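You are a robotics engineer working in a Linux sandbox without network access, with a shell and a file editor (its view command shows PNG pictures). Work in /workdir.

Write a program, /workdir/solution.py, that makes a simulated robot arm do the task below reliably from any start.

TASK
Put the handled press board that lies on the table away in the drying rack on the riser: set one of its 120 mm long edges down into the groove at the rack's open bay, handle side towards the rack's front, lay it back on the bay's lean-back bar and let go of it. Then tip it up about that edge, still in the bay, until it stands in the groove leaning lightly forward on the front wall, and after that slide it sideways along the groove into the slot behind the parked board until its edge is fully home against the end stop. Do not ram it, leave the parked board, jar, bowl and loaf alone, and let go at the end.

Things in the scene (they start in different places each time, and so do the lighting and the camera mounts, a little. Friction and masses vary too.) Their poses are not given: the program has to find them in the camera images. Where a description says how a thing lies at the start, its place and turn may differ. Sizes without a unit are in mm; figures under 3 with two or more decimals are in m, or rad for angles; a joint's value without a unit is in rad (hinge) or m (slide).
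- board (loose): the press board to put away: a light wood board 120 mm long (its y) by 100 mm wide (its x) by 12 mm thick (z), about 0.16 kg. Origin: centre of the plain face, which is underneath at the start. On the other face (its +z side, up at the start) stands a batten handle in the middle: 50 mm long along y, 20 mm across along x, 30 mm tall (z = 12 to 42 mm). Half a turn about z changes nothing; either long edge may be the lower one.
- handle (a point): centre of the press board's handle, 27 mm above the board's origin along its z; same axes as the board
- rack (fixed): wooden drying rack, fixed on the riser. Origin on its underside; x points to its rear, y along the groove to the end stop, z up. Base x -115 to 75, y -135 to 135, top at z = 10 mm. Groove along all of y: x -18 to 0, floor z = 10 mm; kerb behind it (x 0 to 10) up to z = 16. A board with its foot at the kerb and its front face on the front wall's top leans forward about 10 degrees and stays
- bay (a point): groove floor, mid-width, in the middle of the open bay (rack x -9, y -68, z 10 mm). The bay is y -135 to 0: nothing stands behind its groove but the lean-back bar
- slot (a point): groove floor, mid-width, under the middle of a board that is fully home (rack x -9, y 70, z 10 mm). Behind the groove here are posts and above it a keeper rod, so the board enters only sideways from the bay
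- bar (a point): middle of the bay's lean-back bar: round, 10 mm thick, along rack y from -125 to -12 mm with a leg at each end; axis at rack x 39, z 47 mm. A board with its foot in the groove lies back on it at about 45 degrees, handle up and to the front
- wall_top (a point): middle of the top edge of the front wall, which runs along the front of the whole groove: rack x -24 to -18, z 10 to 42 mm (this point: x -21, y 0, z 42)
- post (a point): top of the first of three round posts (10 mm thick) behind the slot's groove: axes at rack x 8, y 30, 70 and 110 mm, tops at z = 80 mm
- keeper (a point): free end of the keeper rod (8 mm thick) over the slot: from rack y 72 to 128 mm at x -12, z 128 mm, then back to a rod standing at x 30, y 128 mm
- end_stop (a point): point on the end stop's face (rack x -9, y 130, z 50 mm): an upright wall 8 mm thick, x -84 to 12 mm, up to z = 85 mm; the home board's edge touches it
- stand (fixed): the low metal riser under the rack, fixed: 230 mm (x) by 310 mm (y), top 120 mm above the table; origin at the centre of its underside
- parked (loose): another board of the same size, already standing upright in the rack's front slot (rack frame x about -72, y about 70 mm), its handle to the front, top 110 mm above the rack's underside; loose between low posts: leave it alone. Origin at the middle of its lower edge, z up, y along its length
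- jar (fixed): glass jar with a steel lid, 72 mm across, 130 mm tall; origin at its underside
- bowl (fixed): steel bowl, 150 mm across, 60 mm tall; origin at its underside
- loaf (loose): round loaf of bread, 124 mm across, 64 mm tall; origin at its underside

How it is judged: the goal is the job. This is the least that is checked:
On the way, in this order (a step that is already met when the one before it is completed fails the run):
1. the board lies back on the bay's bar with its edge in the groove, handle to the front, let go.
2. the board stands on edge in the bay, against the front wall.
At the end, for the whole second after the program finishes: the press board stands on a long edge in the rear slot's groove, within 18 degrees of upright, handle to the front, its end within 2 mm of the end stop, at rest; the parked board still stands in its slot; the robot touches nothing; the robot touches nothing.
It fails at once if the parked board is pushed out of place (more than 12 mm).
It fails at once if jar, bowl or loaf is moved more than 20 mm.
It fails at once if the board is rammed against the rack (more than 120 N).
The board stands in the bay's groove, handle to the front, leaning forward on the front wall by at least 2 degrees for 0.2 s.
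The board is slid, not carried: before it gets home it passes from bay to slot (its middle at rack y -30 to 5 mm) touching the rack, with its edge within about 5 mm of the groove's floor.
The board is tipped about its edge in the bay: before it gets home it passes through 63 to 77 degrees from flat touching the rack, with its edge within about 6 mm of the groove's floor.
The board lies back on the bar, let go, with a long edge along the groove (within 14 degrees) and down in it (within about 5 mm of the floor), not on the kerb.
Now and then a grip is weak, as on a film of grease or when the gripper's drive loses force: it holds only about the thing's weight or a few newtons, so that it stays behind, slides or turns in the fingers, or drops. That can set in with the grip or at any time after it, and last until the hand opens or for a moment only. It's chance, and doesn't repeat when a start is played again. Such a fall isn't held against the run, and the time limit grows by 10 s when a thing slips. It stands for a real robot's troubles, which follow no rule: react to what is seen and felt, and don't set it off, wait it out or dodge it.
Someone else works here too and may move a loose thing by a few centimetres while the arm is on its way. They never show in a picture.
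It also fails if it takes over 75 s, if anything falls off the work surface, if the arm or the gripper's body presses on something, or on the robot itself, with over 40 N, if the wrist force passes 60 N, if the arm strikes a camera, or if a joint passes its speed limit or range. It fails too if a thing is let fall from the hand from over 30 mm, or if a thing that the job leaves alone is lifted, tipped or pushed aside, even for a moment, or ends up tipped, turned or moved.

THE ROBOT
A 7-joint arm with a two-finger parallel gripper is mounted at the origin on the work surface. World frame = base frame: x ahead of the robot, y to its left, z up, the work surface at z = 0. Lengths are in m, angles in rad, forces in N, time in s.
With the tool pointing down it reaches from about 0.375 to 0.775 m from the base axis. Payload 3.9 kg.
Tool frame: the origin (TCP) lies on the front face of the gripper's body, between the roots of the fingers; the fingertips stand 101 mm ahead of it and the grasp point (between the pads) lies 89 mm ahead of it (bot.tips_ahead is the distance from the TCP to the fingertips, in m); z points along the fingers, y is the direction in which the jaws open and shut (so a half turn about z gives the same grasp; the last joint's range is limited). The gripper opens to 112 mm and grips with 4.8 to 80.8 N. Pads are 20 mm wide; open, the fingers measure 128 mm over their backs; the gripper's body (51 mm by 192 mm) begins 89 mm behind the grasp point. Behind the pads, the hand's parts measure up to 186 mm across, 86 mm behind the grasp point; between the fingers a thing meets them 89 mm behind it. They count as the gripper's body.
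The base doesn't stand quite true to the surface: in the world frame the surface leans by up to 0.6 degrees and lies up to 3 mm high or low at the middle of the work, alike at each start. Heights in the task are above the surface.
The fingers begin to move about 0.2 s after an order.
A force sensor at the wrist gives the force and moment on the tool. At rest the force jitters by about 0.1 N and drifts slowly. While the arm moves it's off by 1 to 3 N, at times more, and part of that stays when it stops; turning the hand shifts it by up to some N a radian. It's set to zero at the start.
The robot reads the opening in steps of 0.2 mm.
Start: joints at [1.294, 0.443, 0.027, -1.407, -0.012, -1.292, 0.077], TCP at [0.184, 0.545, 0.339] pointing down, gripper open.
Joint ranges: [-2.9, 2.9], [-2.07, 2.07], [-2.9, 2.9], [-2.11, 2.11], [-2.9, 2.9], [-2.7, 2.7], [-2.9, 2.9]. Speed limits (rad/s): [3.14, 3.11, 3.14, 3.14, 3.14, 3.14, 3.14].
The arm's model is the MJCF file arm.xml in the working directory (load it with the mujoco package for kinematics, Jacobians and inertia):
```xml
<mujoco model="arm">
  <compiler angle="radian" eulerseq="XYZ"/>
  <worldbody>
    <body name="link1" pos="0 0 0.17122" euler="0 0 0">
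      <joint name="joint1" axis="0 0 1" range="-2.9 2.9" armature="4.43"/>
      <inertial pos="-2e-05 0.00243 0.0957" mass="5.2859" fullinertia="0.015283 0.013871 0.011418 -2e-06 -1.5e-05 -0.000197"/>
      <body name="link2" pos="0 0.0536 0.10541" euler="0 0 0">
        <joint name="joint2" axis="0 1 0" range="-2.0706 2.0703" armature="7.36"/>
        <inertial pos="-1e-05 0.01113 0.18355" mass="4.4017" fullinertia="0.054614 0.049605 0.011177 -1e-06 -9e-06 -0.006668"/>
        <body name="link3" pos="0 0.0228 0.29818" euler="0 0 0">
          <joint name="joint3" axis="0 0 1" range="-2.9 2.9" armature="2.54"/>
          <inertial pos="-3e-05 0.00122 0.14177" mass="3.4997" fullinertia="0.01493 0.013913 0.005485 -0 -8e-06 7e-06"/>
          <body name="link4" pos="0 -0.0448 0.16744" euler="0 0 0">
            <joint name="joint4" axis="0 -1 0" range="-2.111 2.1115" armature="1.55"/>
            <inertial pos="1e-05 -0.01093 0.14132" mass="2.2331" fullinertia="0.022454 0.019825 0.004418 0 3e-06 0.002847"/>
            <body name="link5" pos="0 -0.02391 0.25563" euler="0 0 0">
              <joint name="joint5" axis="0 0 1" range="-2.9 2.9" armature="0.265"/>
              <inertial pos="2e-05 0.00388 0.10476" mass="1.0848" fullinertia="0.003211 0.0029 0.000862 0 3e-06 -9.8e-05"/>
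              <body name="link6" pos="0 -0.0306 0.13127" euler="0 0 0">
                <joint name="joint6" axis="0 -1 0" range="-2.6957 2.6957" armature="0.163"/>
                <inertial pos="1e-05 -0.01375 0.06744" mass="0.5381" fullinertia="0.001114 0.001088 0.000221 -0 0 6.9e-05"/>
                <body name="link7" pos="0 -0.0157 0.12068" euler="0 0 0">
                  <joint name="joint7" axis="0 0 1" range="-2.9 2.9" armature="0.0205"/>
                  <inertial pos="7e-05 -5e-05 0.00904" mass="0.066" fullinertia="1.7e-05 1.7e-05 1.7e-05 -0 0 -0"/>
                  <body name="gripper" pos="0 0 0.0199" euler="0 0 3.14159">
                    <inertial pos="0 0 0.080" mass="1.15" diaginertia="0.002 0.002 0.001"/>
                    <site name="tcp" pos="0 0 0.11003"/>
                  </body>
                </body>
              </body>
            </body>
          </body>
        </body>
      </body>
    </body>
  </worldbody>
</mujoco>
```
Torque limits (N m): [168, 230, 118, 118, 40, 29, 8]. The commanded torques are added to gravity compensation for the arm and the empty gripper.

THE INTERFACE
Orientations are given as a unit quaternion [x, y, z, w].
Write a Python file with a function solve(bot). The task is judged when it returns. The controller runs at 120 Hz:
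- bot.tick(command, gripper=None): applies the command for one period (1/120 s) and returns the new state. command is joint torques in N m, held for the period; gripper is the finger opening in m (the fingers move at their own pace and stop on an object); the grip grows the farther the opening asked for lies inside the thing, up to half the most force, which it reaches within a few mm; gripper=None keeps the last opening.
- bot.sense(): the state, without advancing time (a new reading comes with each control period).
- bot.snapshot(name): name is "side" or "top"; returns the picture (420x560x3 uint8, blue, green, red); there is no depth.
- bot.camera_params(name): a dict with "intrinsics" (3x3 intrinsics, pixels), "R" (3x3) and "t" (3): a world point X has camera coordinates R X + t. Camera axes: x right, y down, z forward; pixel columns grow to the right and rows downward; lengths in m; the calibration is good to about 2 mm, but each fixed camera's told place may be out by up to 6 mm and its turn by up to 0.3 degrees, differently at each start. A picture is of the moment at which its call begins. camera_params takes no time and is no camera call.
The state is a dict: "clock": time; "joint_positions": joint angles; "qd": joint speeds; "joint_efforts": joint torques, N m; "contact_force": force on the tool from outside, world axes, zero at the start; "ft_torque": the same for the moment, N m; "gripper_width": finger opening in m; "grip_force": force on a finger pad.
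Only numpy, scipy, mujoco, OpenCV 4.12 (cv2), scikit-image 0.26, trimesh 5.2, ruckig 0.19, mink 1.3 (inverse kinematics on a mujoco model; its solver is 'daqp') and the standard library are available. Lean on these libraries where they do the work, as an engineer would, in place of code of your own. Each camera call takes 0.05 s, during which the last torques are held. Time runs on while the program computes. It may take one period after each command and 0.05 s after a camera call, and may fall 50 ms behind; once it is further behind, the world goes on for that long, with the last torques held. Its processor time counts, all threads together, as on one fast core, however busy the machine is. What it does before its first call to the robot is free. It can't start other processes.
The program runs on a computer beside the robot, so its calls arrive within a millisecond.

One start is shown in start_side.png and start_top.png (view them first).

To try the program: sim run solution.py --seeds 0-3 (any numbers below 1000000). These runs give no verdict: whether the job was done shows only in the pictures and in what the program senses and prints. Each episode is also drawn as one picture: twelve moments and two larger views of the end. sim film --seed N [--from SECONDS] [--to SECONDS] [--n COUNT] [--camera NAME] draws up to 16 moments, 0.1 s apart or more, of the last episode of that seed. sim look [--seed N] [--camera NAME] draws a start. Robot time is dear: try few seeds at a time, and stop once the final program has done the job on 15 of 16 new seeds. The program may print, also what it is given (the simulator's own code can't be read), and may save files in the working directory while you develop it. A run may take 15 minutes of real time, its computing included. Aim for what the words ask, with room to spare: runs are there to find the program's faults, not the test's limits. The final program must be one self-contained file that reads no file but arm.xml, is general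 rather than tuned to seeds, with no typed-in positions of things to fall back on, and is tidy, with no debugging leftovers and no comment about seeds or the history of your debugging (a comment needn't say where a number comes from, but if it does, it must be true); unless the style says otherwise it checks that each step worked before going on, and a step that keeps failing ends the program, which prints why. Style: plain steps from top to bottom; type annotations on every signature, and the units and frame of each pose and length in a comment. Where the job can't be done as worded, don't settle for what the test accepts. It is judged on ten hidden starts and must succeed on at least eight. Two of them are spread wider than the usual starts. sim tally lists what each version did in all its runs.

View /workdir/start_side.png

View /workdir/start_top.png

```bash
cd /workdir; ls -la; cat arm.xml | head -5; sim --help; sim run --help; sim look --help; sim film --help; nproc; python3 --version
```

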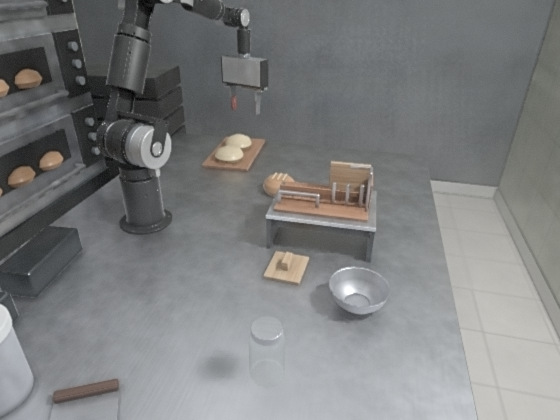

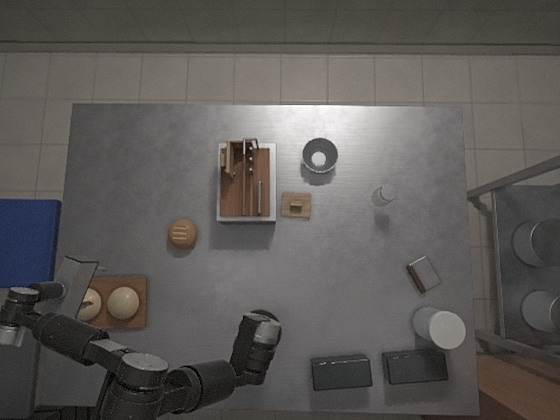

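```text
total 592
drwxr-xr-x  3 agent agent   4096 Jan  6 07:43 .
drwxr-xr-x 23 root  root    4096 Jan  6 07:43 ..
-rw-r--r--  1 agent agent   2406 Jan  1  1970 arm.xml
drwxr-xr-x  2 agent agent   4096 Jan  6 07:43 pics
-rw-r--r--  1 agent agent 282630 Jan  1  1970 start_side.png
-rw-r--r--  1 agent agent 299927 Jan  1  1970 start_top.png
<mujoco model="arm">
  <compiler angle="radian" eulerseq="XYZ"/>
  <worldbody>
    <body name="link1" pos="0 0 0.17122" euler="0 0 0">
      <joint name="joint1" axis="0 0 1" range="-2.9 2.9" armature="4.43"/>
usage: sim [-h] {run,look,film,tally} ...

positional arguments:
  {run,look,film,tally}

options:
  -h, --help            show this help message and exit
usage: sim run [-h] [--seeds SEEDS] [--film] program

positional arguments:
  program

options:
  -h, --help     show this help message and exit
  --seeds SEEDS
  --film
usage: sim look [-h] [--seed SEED] [--camera CAMERA]

options:
  -h, --help       show this help message and exit
  --seed SEED
  --camera CAMERA
usage: sim film [-h] [--seed SEED] [--from START] [--to STOP] [--n N]
                [--camera CAMERA]

options:
  -h, --help       show this help message and exit
  --seed SEED
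  --from START
  --to STOP
  --n N
  --camera CAMERA
4
Python 3.13.15
```

```bash
cd /workdir; ls pics; for s in 0 1 2; do sim look --seed $s; done; sim tally; ls pics; pip list 2>/dev/null
```

```bash
cd /workdir; mkdir -p data; cat > probe.py <<'E'
import numpy as np, pickle, time, os
def solve(bot):
    s=bot.sense(); print(s, bot.tips_ahead, [a for a in dir(bot) if not a.startswith('_')])
    d={}
    for n in ('side','top'):
        d[n]=[bot.snapshot(n) for _ in range(2)]; d[n+'_p']=bot.camera_params(n); print(d[n+'_p'])
    k=len(os.listdir('data'))
    pickle.dump(d,open(f'data/p{k}.pkl','wb'))
    print(k,bot.sense())
E
sim run probe.py --seeds 0-1; ls data pics
```

```text
picture: /workdir/pics/look_1.png
picture: /workdir/pics/look_2.png
picture: /workdir/pics/look_3.png
no runs yet
look_1.png
look_2.png
look_3.png
```

```text
seed 0: ran (1.5 s)
  peaks (forces smoothed over 0.04 s; joint_speed as a share of its limit): {'wrist_N': 0.04, 'joint_speed': 0.0}
  printed:
    {'clock': 0.0, 'joint_positions': array([ 1.29390766,  0.44351358,  0.02749058, -1.40801472, -0.01209803,
           -1.29160546,  0.07700248]), 'qd': array([-8.80536546e-04, -3.64987743e-04, -7.25901691e-04, -2.84912779e-05,
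            4.13538166e-04,  1.34917016e-03,  1.33118101e-04]), 'joint_efforts': array([-2.72719994e-01, -3.26482119e+01, -1.56802531e+00,  1.30193946e+01,
           -7.38859187e-01,  1.15125830e-02,  1.37954092e-02]), 'contact_force': array([0., 0., 0.]), 'ft_torque': array([-0.00202664, -0.0013109 , -0.00304838]), 'grip_force': 0.0, 'gripper_width': 0.11209499999999999} 0.1008 ['PlanningError', 'camera_params', 'sense', 'snapshot', 'tick', 'tips_ahead']
    {'intrinsics': array([[409.11931757,   0.        , 274.63312791],
           [  0.        , 409.11931757, 206.28325067],
           [  0.        ,   0.        ,   1.        ]]), 'R': array([[ 0.9734601 ,  0.22791581, -0.02073194],
           [ 0.09123296, -0.46955061, -0.87817924],
           [-0.20988562,  0.85298102, -0.47788221]]), 't': array([-0.43399585,  0.06519232,  1.38841712])}
    {'intrinsics': array([[355.00035753,   0.        , 275.19140211],
           [  0.        , 355.00035753, 212.93682002],
           [  0.        ,   0.        ,   1.        ]]), 'R': array([[ 0.01101098, -0.99993254,  0.00369861],
           [-0.99080175, -0.01140918, -0.13483959],
           [ 0.1348727 , -0.00217987, -0.99086054]]), 't': array([-0.07706689,  0.48112728,  1.4069567 ])}
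    1 {'clock': 0.2, 'joint_positions': array([ 1.29391   ,  0.44351623,  0.02749   , -1.40801725, -0.01209637,
           -1.29160256,  0.0770019 ]), 'qd': array([ 0.00035467, -0.00058031, -0.00016948, -0.00050046, -0.00026074,
           -0.00024464, -0.00086434]), 'joint_efforts': array([-2.67384188e-01, -3.27777273e+01, -1.57241604e+00,  1.31100469e+01,
           -7.30142577e-01,  2.08319352e-02, -7.94049486e-03]), 'contact_force': array([-0.1758151 , -0.02840467, -0.20775788]), 'ft_torque': array([-0.00029659,  0.00415041,  0.00711879]), 'grip_force': 0.0, 'gripper_width': 0.11209499999999999}
seed 1: ran (1.5 s)
  peaks (forces smoothed over 0.04 s; joint_speed as a share of its limit): {'wrist_N': 0.04, 'joint_speed': 0.0}
  printed:
    {'clock': 0.0, 'joint_positions': array([ 1.29390924,  0.44351502,  0.02748839, -1.40801629, -0.01209759,
           -1.2916013 ,  0.07699938]), 'qd': array([-7.52619302e-04, -4.01237417e-05,  9.43027207e-04,  7.28260868e-04,
            5.23343190e-04,  6.85179791e-04,  3.83731299e-04]), 'joint_efforts': array([-2.70704561e-01, -3.26332152e+01, -1.56081583e+00,  1.30372465e+01,
           -7.25500285e-01,  1.72723803e-02,  1.35606006e-02]), 'contact_force': array([0., 0., 0.]), 'ft_torque': array([ 0.00300817, -0.00688256,  0.00203628]), 'grip_force': 0.0, 'gripper_width': 0.11209499999999999} 0.1008 ['PlanningError', 'camera_params', 'sense', 'snapshot', 'tick', 'tips_ahead']
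    {'intrinsics': array([[409.11931757,   0.        , 274.63312791],
           [  0.        , 409.11931757, 206.28325067],
           [  0.        ,   0.        ,   1.        ]]), 'R': array([[ 0.9660004 ,  0.25808015, -0.01542283],
           [ 0.10607957, -0.45004647, -0.88668218],
           [-0.23577607,  0.8548993 , -0.46212211]]), 't': array([-0.41596261,  0.0745862 ,  1.40164603])}
    {'intrinsics': array([[355.00035753,   0.        , 275.19140211],
           [  0.        , 355.00035753, 212.93682002],
           [  0.        ,   0.        ,   1.        ]]), 'R': array([[ 0.01439985, -0.99955652,  0.02606533],
           [-0.99016421, -0.01788304, -0.1387625 ],
           [ 0.13916709, -0.0238108 , -0.98998261]]), 't': array([-0.08956423,  0.48329162,  1.38556455])}
    0 {'clock': 0.2, 'joint_positions': array([ 1.29390925,  0.44351535,  0.02748922, -1.40801915, -0.01209811,
           -1.29160194,  0.07699958]), 'qd': array([-2.42278427e-05,  3.79226644e-04, -1.45552508e-04,  4.07949296e-04,
           -2.84932015e-04,  4.60299142e-04, -6.39956592e-04]), 'joint_efforts': array([-2.46041505e-01, -3.27681428e+01, -1.56405562e+00,  1.31006986e+01,
           -7.02971032e-01,  1.97072717e-02, -1.51978737e-02]), 'contact_force': array([-0.06585489, -0.05460909, -0.15259673]), 'ft_torque': array([ 0.00235639, -0.00155878,  0.0023568 ]), 'grip_force': 0.0, 'gripper_width': 0.11209499999999999}
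2 run
data:
p0.pkl
p1.pkl

pics:
look_1.png
look_2.png
look_3.png
```

View /workdir/pics/look_1.png

View /workdir/pics/look_2.png

View /workdir/pics/look_3.png

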